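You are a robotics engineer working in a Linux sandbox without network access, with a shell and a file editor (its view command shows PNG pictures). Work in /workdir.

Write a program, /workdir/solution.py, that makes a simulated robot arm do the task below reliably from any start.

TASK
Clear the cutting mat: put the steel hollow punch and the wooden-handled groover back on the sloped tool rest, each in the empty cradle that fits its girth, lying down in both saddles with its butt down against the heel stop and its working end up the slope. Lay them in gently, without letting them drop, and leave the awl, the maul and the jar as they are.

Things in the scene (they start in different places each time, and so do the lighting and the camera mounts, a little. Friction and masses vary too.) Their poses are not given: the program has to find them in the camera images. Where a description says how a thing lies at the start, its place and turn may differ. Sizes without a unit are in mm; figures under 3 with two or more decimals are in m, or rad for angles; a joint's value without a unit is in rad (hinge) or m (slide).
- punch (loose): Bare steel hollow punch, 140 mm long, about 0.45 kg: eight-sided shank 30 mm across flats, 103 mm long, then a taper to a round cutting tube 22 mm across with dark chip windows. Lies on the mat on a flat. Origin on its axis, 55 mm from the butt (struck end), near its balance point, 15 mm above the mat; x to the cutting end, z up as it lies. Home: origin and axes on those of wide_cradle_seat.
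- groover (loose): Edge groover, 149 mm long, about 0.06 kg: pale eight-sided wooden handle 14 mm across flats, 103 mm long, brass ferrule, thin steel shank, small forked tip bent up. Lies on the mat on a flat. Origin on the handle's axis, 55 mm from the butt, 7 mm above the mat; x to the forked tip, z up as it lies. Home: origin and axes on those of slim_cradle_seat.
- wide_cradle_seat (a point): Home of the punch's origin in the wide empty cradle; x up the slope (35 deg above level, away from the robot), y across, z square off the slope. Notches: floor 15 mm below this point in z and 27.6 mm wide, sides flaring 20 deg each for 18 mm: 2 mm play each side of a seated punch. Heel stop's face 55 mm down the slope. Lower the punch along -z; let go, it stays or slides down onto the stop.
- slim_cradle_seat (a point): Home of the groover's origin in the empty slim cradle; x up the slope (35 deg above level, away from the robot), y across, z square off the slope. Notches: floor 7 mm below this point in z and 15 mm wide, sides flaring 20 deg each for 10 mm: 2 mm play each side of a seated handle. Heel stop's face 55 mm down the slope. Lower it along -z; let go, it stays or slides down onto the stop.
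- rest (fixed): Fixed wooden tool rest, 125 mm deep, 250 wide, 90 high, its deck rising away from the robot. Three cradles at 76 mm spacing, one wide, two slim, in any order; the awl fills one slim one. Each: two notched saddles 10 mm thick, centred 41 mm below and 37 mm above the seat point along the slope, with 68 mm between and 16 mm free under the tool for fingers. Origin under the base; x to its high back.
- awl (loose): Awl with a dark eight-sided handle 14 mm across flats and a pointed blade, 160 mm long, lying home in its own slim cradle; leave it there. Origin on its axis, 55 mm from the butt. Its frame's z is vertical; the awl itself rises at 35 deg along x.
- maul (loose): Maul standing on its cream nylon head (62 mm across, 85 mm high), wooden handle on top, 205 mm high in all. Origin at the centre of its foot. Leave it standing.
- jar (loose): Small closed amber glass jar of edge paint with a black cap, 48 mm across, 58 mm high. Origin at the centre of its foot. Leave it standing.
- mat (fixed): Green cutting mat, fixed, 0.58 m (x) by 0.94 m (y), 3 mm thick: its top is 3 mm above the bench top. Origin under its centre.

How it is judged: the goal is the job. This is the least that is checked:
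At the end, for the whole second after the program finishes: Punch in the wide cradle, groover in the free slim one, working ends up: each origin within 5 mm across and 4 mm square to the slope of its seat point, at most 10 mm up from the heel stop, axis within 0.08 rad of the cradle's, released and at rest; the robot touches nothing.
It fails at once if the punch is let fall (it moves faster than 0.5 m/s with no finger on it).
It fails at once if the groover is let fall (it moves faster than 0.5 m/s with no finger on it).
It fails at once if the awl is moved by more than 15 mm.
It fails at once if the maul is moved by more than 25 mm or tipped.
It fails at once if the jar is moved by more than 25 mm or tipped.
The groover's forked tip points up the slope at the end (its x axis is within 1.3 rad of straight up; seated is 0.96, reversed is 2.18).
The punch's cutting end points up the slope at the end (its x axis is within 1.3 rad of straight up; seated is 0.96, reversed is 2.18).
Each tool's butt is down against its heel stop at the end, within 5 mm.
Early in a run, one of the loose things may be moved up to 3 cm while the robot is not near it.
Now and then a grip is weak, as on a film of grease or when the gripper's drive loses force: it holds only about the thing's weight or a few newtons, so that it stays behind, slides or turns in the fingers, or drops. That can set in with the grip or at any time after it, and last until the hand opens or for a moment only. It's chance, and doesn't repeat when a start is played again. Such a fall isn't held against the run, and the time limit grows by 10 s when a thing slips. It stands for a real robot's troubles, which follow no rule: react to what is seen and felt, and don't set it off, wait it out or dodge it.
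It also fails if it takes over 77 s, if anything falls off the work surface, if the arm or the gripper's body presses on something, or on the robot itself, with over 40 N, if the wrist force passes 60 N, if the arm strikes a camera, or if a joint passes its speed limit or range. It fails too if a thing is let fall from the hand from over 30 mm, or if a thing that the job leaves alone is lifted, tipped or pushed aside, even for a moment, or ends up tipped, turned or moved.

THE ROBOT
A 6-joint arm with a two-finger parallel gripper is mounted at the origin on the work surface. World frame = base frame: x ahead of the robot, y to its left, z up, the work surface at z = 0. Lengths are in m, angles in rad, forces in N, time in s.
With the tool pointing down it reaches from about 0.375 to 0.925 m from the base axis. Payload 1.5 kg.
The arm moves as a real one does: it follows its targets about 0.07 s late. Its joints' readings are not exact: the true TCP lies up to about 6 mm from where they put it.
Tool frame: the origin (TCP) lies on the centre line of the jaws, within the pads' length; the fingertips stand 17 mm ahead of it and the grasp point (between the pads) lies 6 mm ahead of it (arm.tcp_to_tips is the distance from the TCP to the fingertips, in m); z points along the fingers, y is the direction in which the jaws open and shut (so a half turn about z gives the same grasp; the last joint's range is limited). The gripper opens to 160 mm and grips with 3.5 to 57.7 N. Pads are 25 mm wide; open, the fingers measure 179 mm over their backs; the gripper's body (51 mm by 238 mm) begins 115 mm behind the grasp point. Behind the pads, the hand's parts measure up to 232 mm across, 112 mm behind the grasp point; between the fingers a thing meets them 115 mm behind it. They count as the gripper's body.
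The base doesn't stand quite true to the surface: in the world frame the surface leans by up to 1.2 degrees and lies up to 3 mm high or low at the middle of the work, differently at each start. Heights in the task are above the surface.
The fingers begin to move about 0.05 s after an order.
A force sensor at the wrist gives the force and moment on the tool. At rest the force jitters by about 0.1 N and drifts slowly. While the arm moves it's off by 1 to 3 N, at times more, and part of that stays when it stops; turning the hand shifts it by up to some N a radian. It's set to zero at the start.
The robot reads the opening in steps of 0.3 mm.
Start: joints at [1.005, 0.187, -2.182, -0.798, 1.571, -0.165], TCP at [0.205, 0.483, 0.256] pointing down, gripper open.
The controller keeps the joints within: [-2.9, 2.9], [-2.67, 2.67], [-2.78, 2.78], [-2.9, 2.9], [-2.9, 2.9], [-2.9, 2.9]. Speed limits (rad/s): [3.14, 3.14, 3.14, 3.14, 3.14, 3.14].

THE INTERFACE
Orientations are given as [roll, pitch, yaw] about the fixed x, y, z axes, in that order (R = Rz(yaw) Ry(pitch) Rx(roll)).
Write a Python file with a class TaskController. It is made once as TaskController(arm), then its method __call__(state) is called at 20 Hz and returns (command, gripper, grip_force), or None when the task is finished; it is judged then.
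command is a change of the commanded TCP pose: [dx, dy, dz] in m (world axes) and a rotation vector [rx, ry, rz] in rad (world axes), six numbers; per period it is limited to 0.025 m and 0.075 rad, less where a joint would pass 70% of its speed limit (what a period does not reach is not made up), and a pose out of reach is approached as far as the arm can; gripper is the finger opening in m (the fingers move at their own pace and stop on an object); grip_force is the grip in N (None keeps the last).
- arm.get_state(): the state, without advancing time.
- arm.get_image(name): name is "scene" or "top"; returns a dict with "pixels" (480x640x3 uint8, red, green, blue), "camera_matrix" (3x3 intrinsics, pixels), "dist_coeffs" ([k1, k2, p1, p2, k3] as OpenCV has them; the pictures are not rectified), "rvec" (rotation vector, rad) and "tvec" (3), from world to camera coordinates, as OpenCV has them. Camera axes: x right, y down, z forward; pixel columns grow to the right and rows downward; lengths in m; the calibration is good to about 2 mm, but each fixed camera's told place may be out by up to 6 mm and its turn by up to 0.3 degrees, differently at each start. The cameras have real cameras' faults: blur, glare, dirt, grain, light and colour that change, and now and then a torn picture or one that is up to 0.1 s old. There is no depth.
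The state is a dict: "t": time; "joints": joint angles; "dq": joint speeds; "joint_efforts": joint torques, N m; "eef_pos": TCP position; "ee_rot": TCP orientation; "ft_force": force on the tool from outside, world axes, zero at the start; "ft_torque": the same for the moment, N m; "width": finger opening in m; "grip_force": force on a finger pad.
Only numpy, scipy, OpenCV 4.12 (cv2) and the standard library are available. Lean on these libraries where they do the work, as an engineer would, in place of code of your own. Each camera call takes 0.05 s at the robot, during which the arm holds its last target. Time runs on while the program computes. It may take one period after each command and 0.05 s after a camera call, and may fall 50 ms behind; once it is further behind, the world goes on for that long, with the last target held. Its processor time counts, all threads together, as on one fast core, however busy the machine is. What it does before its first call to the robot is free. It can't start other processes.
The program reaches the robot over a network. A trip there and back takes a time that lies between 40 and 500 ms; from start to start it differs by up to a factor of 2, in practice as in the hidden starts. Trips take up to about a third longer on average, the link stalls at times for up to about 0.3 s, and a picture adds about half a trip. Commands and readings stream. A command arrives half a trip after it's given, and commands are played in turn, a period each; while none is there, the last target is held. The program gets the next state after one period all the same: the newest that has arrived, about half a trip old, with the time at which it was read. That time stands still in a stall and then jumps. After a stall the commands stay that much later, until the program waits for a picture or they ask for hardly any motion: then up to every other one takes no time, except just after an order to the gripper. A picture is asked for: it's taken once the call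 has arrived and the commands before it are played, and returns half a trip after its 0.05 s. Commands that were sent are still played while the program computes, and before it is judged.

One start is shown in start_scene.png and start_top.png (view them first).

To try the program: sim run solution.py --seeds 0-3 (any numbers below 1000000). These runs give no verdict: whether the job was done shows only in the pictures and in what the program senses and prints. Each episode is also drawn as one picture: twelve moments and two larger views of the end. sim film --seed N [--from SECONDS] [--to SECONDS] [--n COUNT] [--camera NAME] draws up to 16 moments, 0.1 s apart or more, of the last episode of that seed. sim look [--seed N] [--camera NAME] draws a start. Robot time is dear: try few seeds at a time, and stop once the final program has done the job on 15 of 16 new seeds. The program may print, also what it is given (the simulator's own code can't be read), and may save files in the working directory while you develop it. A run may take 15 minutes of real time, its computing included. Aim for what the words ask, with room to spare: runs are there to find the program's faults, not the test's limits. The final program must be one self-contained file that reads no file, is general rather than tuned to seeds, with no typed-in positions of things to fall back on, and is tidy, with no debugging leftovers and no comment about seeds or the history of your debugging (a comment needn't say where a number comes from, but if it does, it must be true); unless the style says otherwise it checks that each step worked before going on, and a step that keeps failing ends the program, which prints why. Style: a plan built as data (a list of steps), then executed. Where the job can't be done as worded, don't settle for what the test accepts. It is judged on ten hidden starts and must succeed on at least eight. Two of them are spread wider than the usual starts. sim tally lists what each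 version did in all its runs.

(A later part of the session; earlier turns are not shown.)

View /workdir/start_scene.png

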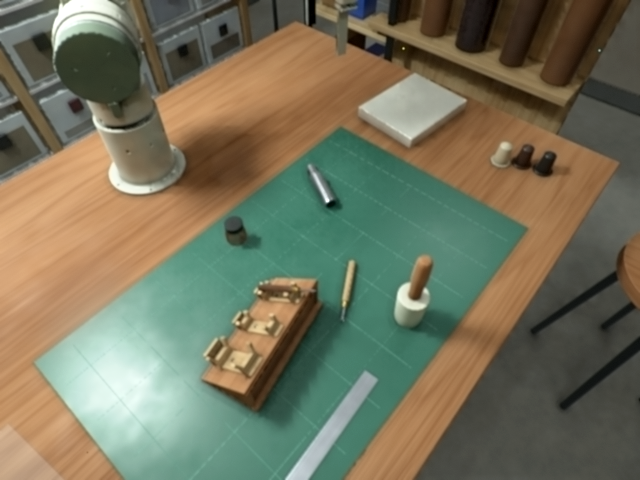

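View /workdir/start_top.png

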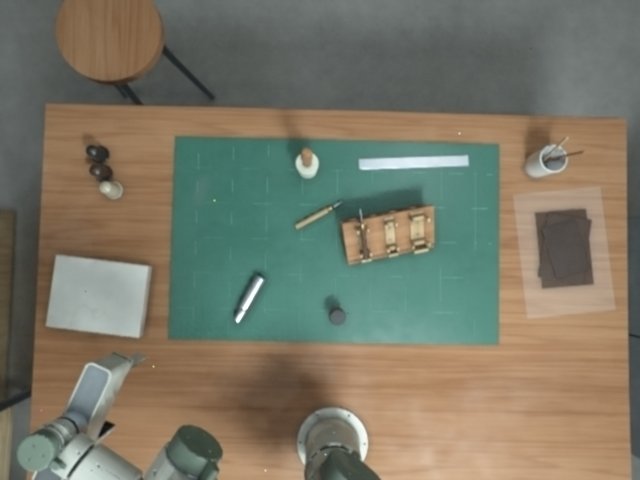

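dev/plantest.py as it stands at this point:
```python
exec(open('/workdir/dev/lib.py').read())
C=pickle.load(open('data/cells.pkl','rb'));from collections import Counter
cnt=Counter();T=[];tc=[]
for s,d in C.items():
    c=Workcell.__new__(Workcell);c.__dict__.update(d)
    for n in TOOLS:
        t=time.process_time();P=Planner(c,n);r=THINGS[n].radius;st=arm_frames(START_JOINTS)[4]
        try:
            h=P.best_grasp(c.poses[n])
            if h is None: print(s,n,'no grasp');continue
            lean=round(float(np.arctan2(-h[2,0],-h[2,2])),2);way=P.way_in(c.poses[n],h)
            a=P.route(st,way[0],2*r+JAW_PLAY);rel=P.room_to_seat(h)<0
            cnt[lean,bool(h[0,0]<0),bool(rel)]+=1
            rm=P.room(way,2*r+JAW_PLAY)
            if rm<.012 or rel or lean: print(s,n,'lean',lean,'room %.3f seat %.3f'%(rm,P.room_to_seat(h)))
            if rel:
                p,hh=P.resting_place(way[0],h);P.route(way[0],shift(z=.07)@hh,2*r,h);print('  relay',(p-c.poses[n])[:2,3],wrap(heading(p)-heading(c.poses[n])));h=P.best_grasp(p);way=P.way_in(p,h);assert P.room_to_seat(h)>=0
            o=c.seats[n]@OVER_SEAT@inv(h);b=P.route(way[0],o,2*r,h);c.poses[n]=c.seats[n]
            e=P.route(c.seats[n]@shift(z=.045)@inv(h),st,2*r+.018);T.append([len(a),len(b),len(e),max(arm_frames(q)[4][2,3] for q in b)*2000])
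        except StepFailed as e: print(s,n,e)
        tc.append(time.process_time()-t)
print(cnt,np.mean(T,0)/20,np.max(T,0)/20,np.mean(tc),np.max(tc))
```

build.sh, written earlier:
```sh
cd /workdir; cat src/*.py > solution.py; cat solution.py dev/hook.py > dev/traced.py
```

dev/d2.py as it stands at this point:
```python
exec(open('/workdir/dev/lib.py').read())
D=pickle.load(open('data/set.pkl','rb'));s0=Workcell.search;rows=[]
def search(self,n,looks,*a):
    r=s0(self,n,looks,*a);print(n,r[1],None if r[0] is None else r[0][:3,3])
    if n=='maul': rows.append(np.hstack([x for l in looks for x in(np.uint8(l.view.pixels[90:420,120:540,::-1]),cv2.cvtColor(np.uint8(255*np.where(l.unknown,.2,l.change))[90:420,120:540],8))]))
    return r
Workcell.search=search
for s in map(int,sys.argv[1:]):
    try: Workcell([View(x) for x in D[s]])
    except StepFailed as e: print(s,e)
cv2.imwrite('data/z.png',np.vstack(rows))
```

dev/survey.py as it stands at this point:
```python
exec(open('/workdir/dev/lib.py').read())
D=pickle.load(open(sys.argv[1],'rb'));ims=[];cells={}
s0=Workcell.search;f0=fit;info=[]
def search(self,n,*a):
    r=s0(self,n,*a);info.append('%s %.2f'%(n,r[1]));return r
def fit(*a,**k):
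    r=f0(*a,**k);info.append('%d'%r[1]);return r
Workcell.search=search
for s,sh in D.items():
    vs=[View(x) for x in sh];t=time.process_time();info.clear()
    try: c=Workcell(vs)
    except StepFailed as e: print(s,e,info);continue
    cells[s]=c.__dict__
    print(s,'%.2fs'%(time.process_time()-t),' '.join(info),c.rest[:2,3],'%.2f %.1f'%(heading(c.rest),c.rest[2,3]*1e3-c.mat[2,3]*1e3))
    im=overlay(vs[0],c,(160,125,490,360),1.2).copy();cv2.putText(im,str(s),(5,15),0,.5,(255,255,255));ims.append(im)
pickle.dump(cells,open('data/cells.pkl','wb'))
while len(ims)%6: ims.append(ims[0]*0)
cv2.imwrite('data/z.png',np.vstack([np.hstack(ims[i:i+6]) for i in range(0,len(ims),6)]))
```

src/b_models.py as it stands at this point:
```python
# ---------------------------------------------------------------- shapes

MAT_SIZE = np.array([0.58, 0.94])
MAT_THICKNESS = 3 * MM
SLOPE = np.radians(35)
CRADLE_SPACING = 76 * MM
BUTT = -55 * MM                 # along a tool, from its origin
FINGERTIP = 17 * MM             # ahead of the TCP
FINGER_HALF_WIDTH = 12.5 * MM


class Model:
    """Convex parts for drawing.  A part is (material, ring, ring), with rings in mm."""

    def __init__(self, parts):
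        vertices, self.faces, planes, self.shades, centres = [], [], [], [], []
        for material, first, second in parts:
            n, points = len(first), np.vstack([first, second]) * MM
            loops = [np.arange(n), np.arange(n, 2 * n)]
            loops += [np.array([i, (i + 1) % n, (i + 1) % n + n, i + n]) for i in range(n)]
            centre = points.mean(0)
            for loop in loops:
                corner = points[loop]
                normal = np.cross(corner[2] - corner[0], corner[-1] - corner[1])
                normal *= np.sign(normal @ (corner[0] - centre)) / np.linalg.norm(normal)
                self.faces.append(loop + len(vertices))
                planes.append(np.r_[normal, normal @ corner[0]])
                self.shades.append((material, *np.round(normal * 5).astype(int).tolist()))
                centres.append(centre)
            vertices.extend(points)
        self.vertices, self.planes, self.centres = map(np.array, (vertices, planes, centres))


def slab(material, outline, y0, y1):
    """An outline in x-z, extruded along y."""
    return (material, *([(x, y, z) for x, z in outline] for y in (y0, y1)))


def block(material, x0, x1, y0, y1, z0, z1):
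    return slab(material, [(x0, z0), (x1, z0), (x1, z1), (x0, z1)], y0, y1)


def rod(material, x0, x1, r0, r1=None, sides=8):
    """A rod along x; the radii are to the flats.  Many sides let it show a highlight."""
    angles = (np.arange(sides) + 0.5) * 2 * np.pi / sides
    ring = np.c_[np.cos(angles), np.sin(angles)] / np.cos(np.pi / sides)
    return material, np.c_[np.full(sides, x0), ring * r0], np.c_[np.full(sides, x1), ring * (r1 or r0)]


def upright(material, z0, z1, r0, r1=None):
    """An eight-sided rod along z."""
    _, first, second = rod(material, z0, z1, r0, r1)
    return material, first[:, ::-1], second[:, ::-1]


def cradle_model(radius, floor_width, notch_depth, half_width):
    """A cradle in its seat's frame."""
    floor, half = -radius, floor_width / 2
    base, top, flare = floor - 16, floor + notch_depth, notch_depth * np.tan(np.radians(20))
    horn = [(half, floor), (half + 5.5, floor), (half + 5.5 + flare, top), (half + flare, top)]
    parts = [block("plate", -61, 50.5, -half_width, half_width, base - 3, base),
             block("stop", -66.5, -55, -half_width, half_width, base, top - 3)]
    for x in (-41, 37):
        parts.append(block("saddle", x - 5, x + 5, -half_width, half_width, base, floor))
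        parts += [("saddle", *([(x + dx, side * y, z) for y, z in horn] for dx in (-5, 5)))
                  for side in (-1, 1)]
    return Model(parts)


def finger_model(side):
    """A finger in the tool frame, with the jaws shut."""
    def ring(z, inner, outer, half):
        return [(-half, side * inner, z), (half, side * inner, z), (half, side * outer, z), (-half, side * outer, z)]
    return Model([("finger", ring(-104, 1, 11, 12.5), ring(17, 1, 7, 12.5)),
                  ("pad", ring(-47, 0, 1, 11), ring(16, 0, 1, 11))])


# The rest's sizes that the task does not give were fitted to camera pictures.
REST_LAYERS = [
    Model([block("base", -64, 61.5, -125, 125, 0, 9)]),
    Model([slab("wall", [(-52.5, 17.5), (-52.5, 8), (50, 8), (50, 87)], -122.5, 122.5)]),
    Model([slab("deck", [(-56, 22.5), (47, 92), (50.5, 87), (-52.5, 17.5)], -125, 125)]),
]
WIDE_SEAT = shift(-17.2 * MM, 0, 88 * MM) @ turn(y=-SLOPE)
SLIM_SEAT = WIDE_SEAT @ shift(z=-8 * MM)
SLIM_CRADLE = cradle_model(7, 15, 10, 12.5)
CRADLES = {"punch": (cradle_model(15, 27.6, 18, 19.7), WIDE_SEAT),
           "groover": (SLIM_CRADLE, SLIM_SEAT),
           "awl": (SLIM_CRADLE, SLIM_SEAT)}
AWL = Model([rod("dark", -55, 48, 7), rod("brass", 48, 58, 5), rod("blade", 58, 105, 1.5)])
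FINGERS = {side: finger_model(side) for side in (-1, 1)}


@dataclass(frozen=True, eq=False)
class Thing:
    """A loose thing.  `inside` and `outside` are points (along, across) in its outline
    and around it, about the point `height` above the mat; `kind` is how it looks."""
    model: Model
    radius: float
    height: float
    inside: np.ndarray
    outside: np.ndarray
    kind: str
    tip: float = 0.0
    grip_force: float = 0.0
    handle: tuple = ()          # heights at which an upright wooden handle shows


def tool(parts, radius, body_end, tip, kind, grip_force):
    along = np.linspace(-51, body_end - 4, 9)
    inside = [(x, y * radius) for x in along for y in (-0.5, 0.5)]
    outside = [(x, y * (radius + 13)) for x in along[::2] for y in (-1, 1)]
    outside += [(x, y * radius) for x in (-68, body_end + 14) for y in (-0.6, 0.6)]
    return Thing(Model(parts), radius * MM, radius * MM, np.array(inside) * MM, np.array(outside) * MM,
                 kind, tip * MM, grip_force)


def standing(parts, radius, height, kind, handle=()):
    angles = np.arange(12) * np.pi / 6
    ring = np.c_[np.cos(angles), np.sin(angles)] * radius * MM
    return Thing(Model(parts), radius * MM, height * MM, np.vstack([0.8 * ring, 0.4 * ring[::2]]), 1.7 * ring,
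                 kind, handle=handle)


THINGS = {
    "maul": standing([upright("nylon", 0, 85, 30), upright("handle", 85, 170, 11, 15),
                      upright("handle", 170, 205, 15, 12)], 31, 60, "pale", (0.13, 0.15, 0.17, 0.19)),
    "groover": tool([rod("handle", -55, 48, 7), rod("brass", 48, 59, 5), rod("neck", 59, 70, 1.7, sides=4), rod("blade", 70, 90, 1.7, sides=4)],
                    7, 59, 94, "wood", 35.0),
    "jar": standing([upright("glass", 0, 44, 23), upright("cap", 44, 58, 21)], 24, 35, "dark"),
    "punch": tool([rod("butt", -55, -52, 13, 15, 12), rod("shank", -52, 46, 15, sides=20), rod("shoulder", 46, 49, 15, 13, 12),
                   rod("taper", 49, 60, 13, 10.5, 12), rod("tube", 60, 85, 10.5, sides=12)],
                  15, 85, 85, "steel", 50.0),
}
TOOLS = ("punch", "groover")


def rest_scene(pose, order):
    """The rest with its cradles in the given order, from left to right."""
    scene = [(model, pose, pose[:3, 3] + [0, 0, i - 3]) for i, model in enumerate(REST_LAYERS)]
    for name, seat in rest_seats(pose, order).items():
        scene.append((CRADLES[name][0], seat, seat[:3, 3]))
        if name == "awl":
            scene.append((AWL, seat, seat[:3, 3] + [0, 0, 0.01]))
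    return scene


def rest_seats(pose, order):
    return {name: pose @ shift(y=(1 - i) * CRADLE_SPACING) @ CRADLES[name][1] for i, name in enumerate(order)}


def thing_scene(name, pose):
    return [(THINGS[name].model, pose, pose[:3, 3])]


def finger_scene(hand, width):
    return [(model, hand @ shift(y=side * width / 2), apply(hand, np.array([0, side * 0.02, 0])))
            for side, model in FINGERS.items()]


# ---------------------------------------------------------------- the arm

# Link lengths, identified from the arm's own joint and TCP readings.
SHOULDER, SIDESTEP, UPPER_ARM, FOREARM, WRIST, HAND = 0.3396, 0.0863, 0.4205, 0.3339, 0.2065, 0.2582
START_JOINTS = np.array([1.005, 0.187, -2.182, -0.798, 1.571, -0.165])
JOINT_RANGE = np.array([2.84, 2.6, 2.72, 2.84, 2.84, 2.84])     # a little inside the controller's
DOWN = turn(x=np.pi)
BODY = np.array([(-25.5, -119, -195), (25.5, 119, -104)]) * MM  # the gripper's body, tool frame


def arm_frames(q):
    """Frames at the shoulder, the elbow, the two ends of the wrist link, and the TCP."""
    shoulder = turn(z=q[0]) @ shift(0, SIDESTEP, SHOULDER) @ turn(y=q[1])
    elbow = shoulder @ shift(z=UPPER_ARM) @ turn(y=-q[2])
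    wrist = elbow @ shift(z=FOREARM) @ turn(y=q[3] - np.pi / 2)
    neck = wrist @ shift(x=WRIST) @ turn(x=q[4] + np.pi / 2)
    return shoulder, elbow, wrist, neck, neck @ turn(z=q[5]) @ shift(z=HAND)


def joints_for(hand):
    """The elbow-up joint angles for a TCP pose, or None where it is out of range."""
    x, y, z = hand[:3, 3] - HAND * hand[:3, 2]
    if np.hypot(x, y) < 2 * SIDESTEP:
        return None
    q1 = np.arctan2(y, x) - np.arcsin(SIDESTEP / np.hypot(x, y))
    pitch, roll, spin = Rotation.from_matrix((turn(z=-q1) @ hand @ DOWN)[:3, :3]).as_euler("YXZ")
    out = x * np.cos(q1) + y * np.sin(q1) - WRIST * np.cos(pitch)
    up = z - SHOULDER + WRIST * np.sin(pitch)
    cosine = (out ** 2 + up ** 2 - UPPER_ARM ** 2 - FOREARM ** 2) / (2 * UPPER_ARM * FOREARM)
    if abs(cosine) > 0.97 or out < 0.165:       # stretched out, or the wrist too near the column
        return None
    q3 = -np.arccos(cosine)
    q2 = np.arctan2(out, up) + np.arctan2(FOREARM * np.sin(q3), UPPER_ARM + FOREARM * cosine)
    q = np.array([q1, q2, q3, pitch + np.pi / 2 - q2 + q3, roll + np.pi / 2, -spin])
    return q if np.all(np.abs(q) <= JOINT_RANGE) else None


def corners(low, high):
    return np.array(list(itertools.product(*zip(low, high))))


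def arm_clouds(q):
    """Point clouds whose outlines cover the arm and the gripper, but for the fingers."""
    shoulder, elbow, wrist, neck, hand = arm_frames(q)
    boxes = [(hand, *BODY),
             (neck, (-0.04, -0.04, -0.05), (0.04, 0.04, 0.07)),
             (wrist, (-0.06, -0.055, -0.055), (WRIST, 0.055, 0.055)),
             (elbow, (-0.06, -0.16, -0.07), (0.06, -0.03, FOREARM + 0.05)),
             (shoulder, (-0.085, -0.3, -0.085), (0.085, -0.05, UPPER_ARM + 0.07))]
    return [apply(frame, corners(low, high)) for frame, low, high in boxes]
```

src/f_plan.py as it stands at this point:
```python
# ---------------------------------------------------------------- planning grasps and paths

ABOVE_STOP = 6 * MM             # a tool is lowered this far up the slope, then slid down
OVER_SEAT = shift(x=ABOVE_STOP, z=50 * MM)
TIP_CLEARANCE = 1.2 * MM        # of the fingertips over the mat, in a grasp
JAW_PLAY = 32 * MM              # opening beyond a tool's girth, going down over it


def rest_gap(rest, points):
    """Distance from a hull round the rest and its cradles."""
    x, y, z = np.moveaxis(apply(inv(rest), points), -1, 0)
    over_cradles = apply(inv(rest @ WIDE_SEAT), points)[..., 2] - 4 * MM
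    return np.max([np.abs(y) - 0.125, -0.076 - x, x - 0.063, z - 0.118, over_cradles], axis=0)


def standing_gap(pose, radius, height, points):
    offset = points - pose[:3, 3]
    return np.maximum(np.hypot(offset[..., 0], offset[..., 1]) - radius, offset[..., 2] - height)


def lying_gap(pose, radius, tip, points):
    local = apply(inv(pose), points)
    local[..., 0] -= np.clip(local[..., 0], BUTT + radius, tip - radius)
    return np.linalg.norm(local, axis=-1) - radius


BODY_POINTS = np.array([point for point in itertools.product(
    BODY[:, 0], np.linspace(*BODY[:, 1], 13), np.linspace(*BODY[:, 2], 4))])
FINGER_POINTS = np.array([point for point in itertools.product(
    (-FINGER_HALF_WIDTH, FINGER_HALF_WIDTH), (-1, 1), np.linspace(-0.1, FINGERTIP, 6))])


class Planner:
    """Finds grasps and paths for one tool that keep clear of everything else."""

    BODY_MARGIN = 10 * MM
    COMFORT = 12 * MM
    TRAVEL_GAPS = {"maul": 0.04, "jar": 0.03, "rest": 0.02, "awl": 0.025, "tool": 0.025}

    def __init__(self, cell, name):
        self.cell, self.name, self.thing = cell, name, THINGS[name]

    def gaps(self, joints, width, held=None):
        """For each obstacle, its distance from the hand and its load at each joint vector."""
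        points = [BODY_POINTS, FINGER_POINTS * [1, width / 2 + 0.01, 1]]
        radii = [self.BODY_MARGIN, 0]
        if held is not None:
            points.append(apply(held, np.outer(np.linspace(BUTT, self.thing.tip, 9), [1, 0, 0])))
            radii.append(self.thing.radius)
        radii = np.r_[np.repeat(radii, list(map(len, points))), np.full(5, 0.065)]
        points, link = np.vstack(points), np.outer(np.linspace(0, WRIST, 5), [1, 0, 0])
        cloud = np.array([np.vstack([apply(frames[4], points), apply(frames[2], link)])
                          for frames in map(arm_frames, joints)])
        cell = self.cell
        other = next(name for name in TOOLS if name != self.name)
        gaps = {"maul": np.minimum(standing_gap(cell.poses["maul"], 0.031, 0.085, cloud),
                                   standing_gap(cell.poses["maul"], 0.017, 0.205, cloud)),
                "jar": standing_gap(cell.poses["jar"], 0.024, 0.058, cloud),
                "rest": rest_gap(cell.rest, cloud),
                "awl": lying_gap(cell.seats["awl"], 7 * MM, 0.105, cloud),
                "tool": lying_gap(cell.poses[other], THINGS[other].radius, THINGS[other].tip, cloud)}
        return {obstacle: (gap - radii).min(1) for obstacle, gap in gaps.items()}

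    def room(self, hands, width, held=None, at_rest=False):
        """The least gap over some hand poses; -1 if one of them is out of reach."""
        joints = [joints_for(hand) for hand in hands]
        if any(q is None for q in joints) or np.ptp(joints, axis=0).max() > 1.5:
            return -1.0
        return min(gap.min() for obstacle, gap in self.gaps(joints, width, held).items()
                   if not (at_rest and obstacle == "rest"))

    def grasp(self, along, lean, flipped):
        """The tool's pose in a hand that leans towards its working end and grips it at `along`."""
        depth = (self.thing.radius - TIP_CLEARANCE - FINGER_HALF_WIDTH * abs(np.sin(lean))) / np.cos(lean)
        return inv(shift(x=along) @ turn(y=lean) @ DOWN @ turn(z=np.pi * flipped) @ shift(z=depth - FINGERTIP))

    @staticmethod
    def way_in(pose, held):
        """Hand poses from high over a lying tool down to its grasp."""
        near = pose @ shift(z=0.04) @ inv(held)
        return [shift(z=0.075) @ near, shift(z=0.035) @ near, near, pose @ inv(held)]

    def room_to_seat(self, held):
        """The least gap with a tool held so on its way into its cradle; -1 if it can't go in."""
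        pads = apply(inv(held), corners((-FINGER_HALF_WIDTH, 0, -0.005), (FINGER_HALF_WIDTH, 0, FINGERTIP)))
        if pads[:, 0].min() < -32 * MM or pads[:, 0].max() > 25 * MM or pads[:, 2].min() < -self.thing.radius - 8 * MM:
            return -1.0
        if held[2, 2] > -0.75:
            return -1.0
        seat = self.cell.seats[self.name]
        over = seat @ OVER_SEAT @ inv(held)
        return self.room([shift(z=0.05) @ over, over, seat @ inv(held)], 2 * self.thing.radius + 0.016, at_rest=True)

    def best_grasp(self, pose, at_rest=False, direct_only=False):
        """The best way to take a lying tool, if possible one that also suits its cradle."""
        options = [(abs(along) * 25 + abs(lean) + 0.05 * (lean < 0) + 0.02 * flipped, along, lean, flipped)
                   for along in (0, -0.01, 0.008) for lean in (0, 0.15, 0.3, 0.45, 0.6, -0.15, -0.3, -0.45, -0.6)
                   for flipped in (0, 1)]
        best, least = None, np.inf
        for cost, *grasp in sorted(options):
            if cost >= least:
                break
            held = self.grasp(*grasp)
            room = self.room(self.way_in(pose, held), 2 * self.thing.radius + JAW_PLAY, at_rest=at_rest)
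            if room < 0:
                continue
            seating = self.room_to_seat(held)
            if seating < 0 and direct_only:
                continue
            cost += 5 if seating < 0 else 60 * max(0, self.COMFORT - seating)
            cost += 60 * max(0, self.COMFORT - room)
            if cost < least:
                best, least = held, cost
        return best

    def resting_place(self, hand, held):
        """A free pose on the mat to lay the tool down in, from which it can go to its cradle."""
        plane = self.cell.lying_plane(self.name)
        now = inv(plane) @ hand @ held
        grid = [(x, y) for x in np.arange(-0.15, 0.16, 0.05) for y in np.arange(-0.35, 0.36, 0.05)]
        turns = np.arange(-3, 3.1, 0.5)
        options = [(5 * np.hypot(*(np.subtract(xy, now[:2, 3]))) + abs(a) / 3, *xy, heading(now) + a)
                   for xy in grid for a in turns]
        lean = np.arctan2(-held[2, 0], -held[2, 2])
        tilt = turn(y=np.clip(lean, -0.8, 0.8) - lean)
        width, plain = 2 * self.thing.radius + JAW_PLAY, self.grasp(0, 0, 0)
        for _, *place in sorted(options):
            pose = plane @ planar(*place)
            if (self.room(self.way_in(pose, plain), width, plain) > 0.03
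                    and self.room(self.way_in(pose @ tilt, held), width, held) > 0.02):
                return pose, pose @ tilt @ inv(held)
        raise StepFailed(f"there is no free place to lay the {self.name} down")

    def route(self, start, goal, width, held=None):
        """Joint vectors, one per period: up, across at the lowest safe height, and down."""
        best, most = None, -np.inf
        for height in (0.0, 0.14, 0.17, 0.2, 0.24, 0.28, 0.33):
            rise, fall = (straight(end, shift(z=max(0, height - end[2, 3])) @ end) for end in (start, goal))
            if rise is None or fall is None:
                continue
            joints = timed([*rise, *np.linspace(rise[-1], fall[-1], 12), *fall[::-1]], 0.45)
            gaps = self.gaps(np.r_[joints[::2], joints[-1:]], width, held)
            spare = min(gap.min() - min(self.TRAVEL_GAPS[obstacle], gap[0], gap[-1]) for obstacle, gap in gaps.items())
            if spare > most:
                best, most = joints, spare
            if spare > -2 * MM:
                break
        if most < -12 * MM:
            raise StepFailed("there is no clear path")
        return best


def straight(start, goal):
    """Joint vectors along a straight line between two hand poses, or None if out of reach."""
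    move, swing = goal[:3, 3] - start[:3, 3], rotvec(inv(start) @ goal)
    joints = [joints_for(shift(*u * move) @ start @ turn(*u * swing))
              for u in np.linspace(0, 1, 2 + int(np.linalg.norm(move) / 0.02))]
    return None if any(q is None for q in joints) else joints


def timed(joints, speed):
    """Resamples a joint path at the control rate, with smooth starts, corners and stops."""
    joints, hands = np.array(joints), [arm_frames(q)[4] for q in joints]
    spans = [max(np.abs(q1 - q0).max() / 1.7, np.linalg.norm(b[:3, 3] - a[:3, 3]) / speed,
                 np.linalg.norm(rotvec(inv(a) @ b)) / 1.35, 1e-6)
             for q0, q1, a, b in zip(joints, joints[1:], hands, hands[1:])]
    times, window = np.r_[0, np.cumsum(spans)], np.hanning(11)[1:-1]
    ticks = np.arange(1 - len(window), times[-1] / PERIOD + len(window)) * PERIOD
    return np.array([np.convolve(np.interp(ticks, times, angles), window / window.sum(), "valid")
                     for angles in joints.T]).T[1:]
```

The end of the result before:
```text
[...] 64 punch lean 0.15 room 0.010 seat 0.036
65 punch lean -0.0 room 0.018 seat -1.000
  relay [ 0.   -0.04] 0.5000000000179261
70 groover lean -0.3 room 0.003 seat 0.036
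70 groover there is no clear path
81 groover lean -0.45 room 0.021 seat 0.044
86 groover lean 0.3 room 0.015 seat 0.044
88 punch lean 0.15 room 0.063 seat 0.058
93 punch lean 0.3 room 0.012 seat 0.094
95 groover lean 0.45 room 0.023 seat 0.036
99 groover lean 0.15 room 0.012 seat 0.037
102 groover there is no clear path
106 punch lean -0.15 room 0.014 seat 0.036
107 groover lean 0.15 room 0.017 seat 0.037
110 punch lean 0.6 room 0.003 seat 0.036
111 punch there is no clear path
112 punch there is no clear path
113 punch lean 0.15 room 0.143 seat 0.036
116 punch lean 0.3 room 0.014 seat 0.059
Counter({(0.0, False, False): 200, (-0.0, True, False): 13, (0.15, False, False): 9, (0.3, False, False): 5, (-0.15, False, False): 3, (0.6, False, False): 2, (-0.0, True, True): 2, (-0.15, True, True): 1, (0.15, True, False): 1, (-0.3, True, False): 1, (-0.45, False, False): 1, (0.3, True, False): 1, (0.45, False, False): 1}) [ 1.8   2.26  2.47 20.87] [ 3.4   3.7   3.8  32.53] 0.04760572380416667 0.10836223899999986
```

```bash
cd /workdir; export OPENBLAS_NUM_THREADS=1; cat > dev/p2.py <<'E'
exec(open('/workdir/dev/lib.py').read())
C=pickle.load(open('data/cells.pkl','rb'))
for s,n in [(32,'groover'),(34,'punch'),(70,'groover'),(102,'groover'),(111,'punch'),(112,'punch'),(29,'punch'),(39,'groover'),(53,'groover'),(110,'punch'),(3,'punch')]:
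    c=Workcell.__new__(Workcell);c.__dict__.update(C[s])
    if n=='groover': c.poses['punch']=c.seats['punch']
    P=Planner(c,n);r=THINGS[n].radius;h=P.best_grasp(c.poses[n]);way=P.way_in(c.poses[n],h);o=c.seats[n]@OVER_SEAT@inv(h)
    print(s,n,c.poses[n][:2,3],'%.2f'%heading(c.poses[n]),c.poses['maul'][:2,3],{k:round(v.min()*1e3) for k,v in P.gaps([joints_for(w) for w in way],2*r+JAW_PLAY).items()})
    print('  ',joints_for(way[0]),joints_for(o),o[:3,3],[[joints_for(shift(z=max(0,z-e[2,3]))@e) is not None for z in(.17,.2,.24,.28,.33)] for e in(way[0],o)])
E
python3 dev/p2.py
```

```text
32 groover [0.59 0.08] 1.51 [0.72 0.17] {'maul': 30, 'jar': 70, 'rest': 86, 'awl': 283, 'tool': 199}
   [-0.01  0.58 -2.1  -1.1   1.57 -1.51] [-0.44  1.19 -2.62 -2.82  1.77 -0.29] [ 0.51 -0.08  0.14] [[True, True, True, True, True], [True, True, True, True, True]]
34 punch [0.47 0.19] -2.34 [0.78 0.11] {'maul': 168, 'jar': 153, 'rest': 90, 'awl': 132, 'tool': 117}
   [ 0.21  0.48 -2.36 -1.27  1.57  2.55] [-0.67  1.13 -2.67 -2.7   1.97 -0.64] [ 0.48 -0.14  0.14] [[True, True, True, True, True], [True, False, False, True, True]]
70 groover [0.56 0.1 ] -2.85 [0.72 0.07] {'maul': 15, 'jar': 173, 'rest': 3, 'awl': 186, 'tool': 37}
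   [ 0.06  0.57 -1.85 -0.55  1.5  -0.22] [-0.81  1.33 -2.5  -2.84  2.32  2.33] [ 0.51 -0.16  0.14] [[True, True, True, True, True], [True, True, True, True, True]]
102 groover [0.55 0.24] -0.81 [0.75 0.23] {'maul': 82, 'jar': 153, 'rest': 165, 'awl': 367, 'tool': 283}
   [ 0.27  0.59 -2.06 -1.08  1.57  1.08] [-0.43  1.19 -2.62 -2.83  1.75 -0.27] [ 0.51 -0.08  0.14] [[True, True, True, True, True], [True, True, True, True, True]]
111 punch [0.59 0.35] -1.21 [0.72 0.08] {'maul': 211, 'jar': 199, 'rest': 287, 'awl': 520, 'tool': 104}
   [ 0.42  0.71 -1.78 -0.92  1.57  1.62] [-0.61  1.14 -2.66 -2.72  1.94 -0.59] [ 0.49 -0.12  0.14] [[True, True, True, True, True], [True, True, False, True, True]]
112 punch [0.61 0.25] -2.07 [0.74 0.15] {'maul': 17, 'jar': 153, 'rest': 156, 'awl': 389, 'tool': 12}
   [ 0.25  0.66 -1.89 -0.98  1.57  2.32] [-0.51  1.19 -2.62 -2.83  1.72 -0.22] [ 0.5  -0.13  0.14] [[True, True, True, True, True], [True, True, True, True, True]]
29 punch [0.61 0.15] 1.40 [0.72 0.19] {'maul': 3, 'jar': 132, 'rest': 119, 'awl': 285, 'tool': 141}
   [ 0.11  0.63 -1.97 -1.03  1.57 -1.29] [-0.44  1.16 -2.63 -2.81  1.75 -0.26] [ 0.51 -0.09  0.14] [[True, True, True, True, True], [True, True, True, True, True]]
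39 groover [0.62 0.05] -2.88 [0.76 0.1 ] {'maul': 31, 'jar': 160, 'rest': 1, 'awl': 162, 'tool': 80}
   [-0.04  0.61 -1.86 -0.76  1.53 -0.3 ] None [ 0.53 -0.09  0.14] [[True, True, True, True, True], [False, False, False, False, False]]
53 groover [0.53 0.12] -2.75 [0.7  0.17] {'maul': 98, 'jar': 134, 'rest': 5, 'awl': 47, 'tool': 192}
   [ 0.06  0.52 -2.24 -1.19  1.57  2.81] [-0.74  1.02 -2.65 -2.49  2.06 -0.86] [ 0.49 -0.16  0.14] [[True, True, True, True, True], [True, True, True, True, True]]
110 punch [0.68 0.09] -1.58 [0.75 0.08] {'maul': 3, 'jar': 127, 'rest': 18, 'awl': 139, 'tool': 245}
   [-0.21  0.72 -1.82 -0.83  2.16  1.32] [-0.44  0.56 -2.1  -1.11  1.58 -0.44] [ 0.57 -0.17  0.14] [[True, True, True, True, True], [True, True, True, True, True]]
3 punch [0.67 0.12] 2.00 [0.75 0.15] {'maul': 8, 'jar': 140, 'rest': 148, 'awl': 346, 'tool': 156}
   [ 0.27  0.81 -1.88 -1.23  0.98 -1.77] [-0.41  0.46 -2.38 -1.27  1.58 -0.45] [ 0.49 -0.12  0.14] [[True, True, True, True, True], [True, True, True, True, True]]
```

```bash
cd /workdir; export OPENBLAS_NUM_THREADS=1; python3 - <<'E'
s=open('src/b_models.py').read()
s=s.replace("JOINT_RANGE = np.array([2.84, 2.6, 2.72, 2.84, 2.84, 2.84])     # a little inside the controller's","JOINT_RANGE = np.array([2.88, 2.65, 2.76, 2.88, 2.88, 2.88])    # a little inside the controller's")
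s=s.replace("def joints_for(hand):","def joints_for(hand, margin=0.0):").replace("<= JOINT_RANGE)","<= JOINT_RANGE - margin)").replace("out < 0.165","out < 0.155")
open('src/b_models.py','w').write(s)
s=open('src/f_plan.py').read()
s=s.replace("    COMFORT = 12 * MM\n","    COMFORT = 12 * MM\n    JOINT_MARGIN = np.array([0.05, 0.05, 0.1, 0.25, 0.05, 0.04])    # kept in hand when a grasp is chosen\n")
s=s.replace("def room(self, hands, width, held=None, at_rest=False):","def room(self, hands, width, held=None, at_rest=False, margin=JOINT_MARGIN):").replace("[joints_for(hand) for hand in hands]","[joints_for(hand, margin) for hand in hands]")
s=s.replace("def room_to_seat(self, held):","def room_to_seat(self, held, margin=0.01):")
s=s.replace("        return self.room([shift(z=0.05) @ over, over, seat @ inv(held)], 2 * self.thing.radius + 0.016, at_rest=True)","        hands = [shift(z=0.1) @ over, shift(z=0.05) @ over, over, seat @ inv(held)]\n        return self.room(hands, 2 * self.thing.radius + 0.018, at_rest=True, margin=margin)")
s=s.replace(", direct_only=False","").replace('''            seating = self.room_to_seat(held)
            if seating < 0 and direct_only:
                continue
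            cost += 5 if seating < 0 else 60 * max(0, self.COMFORT - seating)
            cost += 60 * max(0, self.COMFORT - room)
''','''            seating = self.room_to_seat(held, self.JOINT_MARGIN)
            cost += 3 if seating < 0 else 4 * max(0, 1 - seating / self.COMFORT) ** 2
            cost += 6 * max(0, 1 - room / self.COMFORT) ** 2
''')
s=s.replace("width, plain = 2 * self.thing.radius + JAW_PLAY, self.grasp(0, 0, 0)","width, plain = 2 * self.thing.radius + JAW_PLAY, self.grasp(0, 0.15, 0)")
open('src/f_plan.py','w').write(s)
E
python3 dev/plantest.py | grep -v "lean 0.15 room 0.[01][2-9]"; sh build.sh; sim run dev/traced.py --seeds 1-2
```

```text
1 groover lean 0.15 room 0.216 seat 0.043
3 punch lean 0.6 room 0.008 seat 0.076
6 groover lean 0.3 room 0.017 seat 0.035
7 punch lean 0.15 room 0.019 seat 0.100
8 groover lean 0.3 room 0.199 seat 0.035
19 groover lean -0.0 room 0.183 seat -1.000
  relay [-0.02  0.  ] -0.5000000000125571
20 groover lean 0.3 room 0.021 seat 0.035
26 punch lean 0.15 room 0.013 seat 0.035
29 punch lean 0.0 room 0.011 seat 0.035
29 punch there is no clear path
32 groover lean 0.15 room 0.013 seat 0.036
33 groover lean 0.3 room 0.026 seat 0.035
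34 punch lean 0.3 room 0.057 seat 0.035
37 punch lean 0.0 room 0.005 seat 0.035
38 punch lean 0.0 room 0.011 seat 0.035
39 groover lean -0.15 room 0.001 seat -1.000
  relay [-0.05  0.  ] -1.0000000039726515
44 punch lean 0.3 room 0.006 seat 0.094
45 punch lean -0.0 room 0.010 seat 0.035
50 groover lean 0.15 room 0.012 seat 0.036
51 groover lean 0.15 room 0.015 seat 0.036
53 groover lean 0.15 room 0.004 seat 0.036
57 punch lean 0.0 room 0.012 seat 0.076
63 groover lean 0.0 room 0.005 seat 0.036
64 punch lean 0.3 room 0.018 seat 0.035
65 punch lean -0.0 room 0.018 seat -1.000
  relay [ 0.05 -0.04] 0.0
70 groover lean -0.3 room 0.009 seat 0.035
81 groover lean 0.6 room 0.010 seat 0.043
86 groover lean 0.3 room 0.015 seat 0.043
87 groover lean 0.15 room 0.228 seat 0.043
88 punch lean 0.3 room 0.062 seat 0.060
93 punch lean 0.3 room 0.012 seat 0.094
95 groover lean 0.45 room 0.023 seat 0.035
99 groover lean 0.15 room 0.012 seat 0.036
106 punch lean -0.15 room 0.014 seat 0.035
107 groover lean 0.15 room 0.017 seat 0.036
110 punch lean 0.6 room 0.003 seat 0.035
111 punch lean 0.15 room 0.101 seat 0.100
112 punch lean 0.15 room 0.012 seat 0.035
112 groover lean 0.15 room 0.114 seat 0.036
113 punch lean 0.3 room 0.139 seat 0.035
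116 punch lean 0.3 room 0.014 seat 0.059
Counter({(0.0, False, False): 164, (0.15, False, False): 42, (-0.0, True, False): 11, (0.3, False, False): 10, (0.6, False, False): 3, (0.3, True, False): 2, (-0.0, True, True): 2, (0.15, True, False): 2, (-0.15, True, True): 1, (-0.3, True, False): 1, (0.45, False, False): 1, (-0.15, False, False): 1}) [ 1.81  2.24  2.46 20.65] [ 3.35  3.85  3.8  32.53] 0.04471206854583334 0.11111008700000014
seed 1: ran (45.23 s, 3.45 s of it while the program computed)
  peaks (forces smoothed over 0.04 s; joint_speed as a share of its limit): {'wrist_N': 23.32, 'joint_speed': 0.55}
  printed:
    0.0-0.0 survey None (('groover', 'awl', 'punch'), ([ 576.8, -129.2]), {'maul': 0, 'groover': 410, 'jar': 0, 'punch': 1436})
    0.0-0.0 locate punch (([460.7, 258.6,  18.4]), 0.47)
    4.1-5.0 confirm punch (([460.7, 258.6,  18.4]), 0.47, 'lean 0.00 flip 0')
    5.0-10.9 grip punch (([ 0. , -0. ,  1.7]), 29.9)
    11.9-13.0 inspect punch ('off', ([-4.4,  7. ,  6. ]), 'slid', ([0.2, 0. , 0.2]), 'pitch 0.001', 'grip 49')
    15.5-16.9 inspect punch ('off', ([-1.4,  1. ,  3. ]), 'slid', ([-3., -0.,  0.]), 'pitch 0.000', 'grip 49')
    19.9 s, punch: 'seat' failed: it was stopped 7 mm above its seat
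    20.7-21.5 inspect punch ('off', ([-1.4,  1. ,  6. ]), 'slid', ([-3., -0., -0.]), 'pitch 0.000', 'grip 49')
    24.4 s, punch: 'seat' failed: it was stopped 9 mm above its seat
    25.2-26.1 inspect punch ('off', ([1.5, 0.7, 8.2]), 'slid', ([-1.4, -0. , -0.7]), 'pitch 0.013', 'grip 49')
    29.2 s, punch: 'seat' failed: it was stopped 8 mm above its seat
    30.1-30.9 inspect punch ('off', ([2. , 0.6, 8.2]), 'slid', ([-1.4,  0. ,  0.1]), 'pitch 0.003', 'grip 49')
    33.9 s, punch: 'seat' failed: it was stopped 8 mm above its seat
    Giving up on the punch: 'seat' failed: it was stopped 8 mm above its seat
    33.9-40.8 lay_down punch 
    /workdir/data/run_219571800.pkl
seed 2: stopped at 77.00 s: out of time (77.0 s, 5.34 s of it while the program computed)
  peaks (forces smoothed over 0.04 s; joint_speed as a share of its limit): {'wrist_N': 13.35, 'joint_speed': 0.55}
  printed:
    0.0-0.0 survey None (('groover', 'punch', 'awl'), ([ 557.2, -182.9]), {'maul': 0, 'groover': 1424, 'jar': 0, 'punch': 3898})
    0.0-0.0 locate punch (([569.6, 136.9,  19. ]), -0.18)
    4.9-5.8 confirm punch (([569.6, 136.9,  19. ]), -0.18, 'lean 0.15 flip 0')
    5.8-12.4 grip punch (([-0. , -0.1,  4.2]), 29.9)
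    13.4-14.5 inspect punch ('off', ([-1. ,  7.2,  5.6]), 'slid', ([-7.7,  0. ,  0.6]), 'pitch 0.040', 'grip 50')
    16.3-17.7 inspect punch ('off', ([2. , 1.2, 8.6]), 'slid', ([-0.,  0.,  0.]), 'pitch 0.000', 'grip 50')
    20.7 s, punch: 'seat' failed: it was stopped 8 mm above its seat
    21.6-22.3 inspect punch ('off', ([6.9, 0.1, 2.7]), 'slid', ([-6.9,  0. ,  0.2]), 'pitch -0.026', 'grip 50')
    22.3 s, punch: 'align' failed: it has slipped too far in the fingers
    22.3-30.3 lay_down punch 
    32.9-34.1 locate punch (([ 726.2, -199.4,   14.2]), -0.23)
    37.1-38.2 confirm punch (([ 726.8, -198.9,   14.2]), -0.24, 'lean 0.15 flip 0')
    38.2-43.0 grip punch (([6.9, 0.1, 4.9]), 29.9)
    44.0-45.7 inspect punch ('off', ([ 4.7, -0. ,  1.7]), 'slid', ([-1.1,  0. , -0.3]), 'pitch 0.010', 'grip 49')
    47.9-49.3 inspect punch ('off', ([ 4.7, -0. ,  4.7]), 'slid', ([-6.,  0.,  0.]), 'pitch -0.000', 'grip 49')
    49.3-57.2 seat punch (([-4.8,  0.1,  1.8]), [([-3. ,  0.8,  3.4]), ([ 3.6, -1.2, -3.5]), None])
    60.6-61.6 check punch (([-3.6, -1.2,  1. ]), ([ 0. ,  4.2, 12.1]))
    61.6-61.6 locate groover (([544. , 257.9,  12.8]), 2.81)
    63.9-64.9 confirm groover (([544. , 257.9,  12.8]), 2.81, 'lean 0.15 flip 0')
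    64.9-69.2 grip groover (([ 4.7, -0. ,  4.3]), 13.7)
    70.2-71.1 inspect groover ('off', ([3.7, 4.2, 5.5]), 'slid', ([-1.4,  0. , -0.1]), 'pitch -0.021', 'grip 35')
    74.1-75.2 inspect groover ('off', ([7. , 0.9, 2.7]), 'slid', ([-2.5,  0. , -0.3]), 'pitch 0.008', 'grip 35')
seed 1 drawn, picture: /workdir/pics/film_5_1.png
seed 2 drawn, picture: /workdir/pics/film_5_2.png
2 run
```

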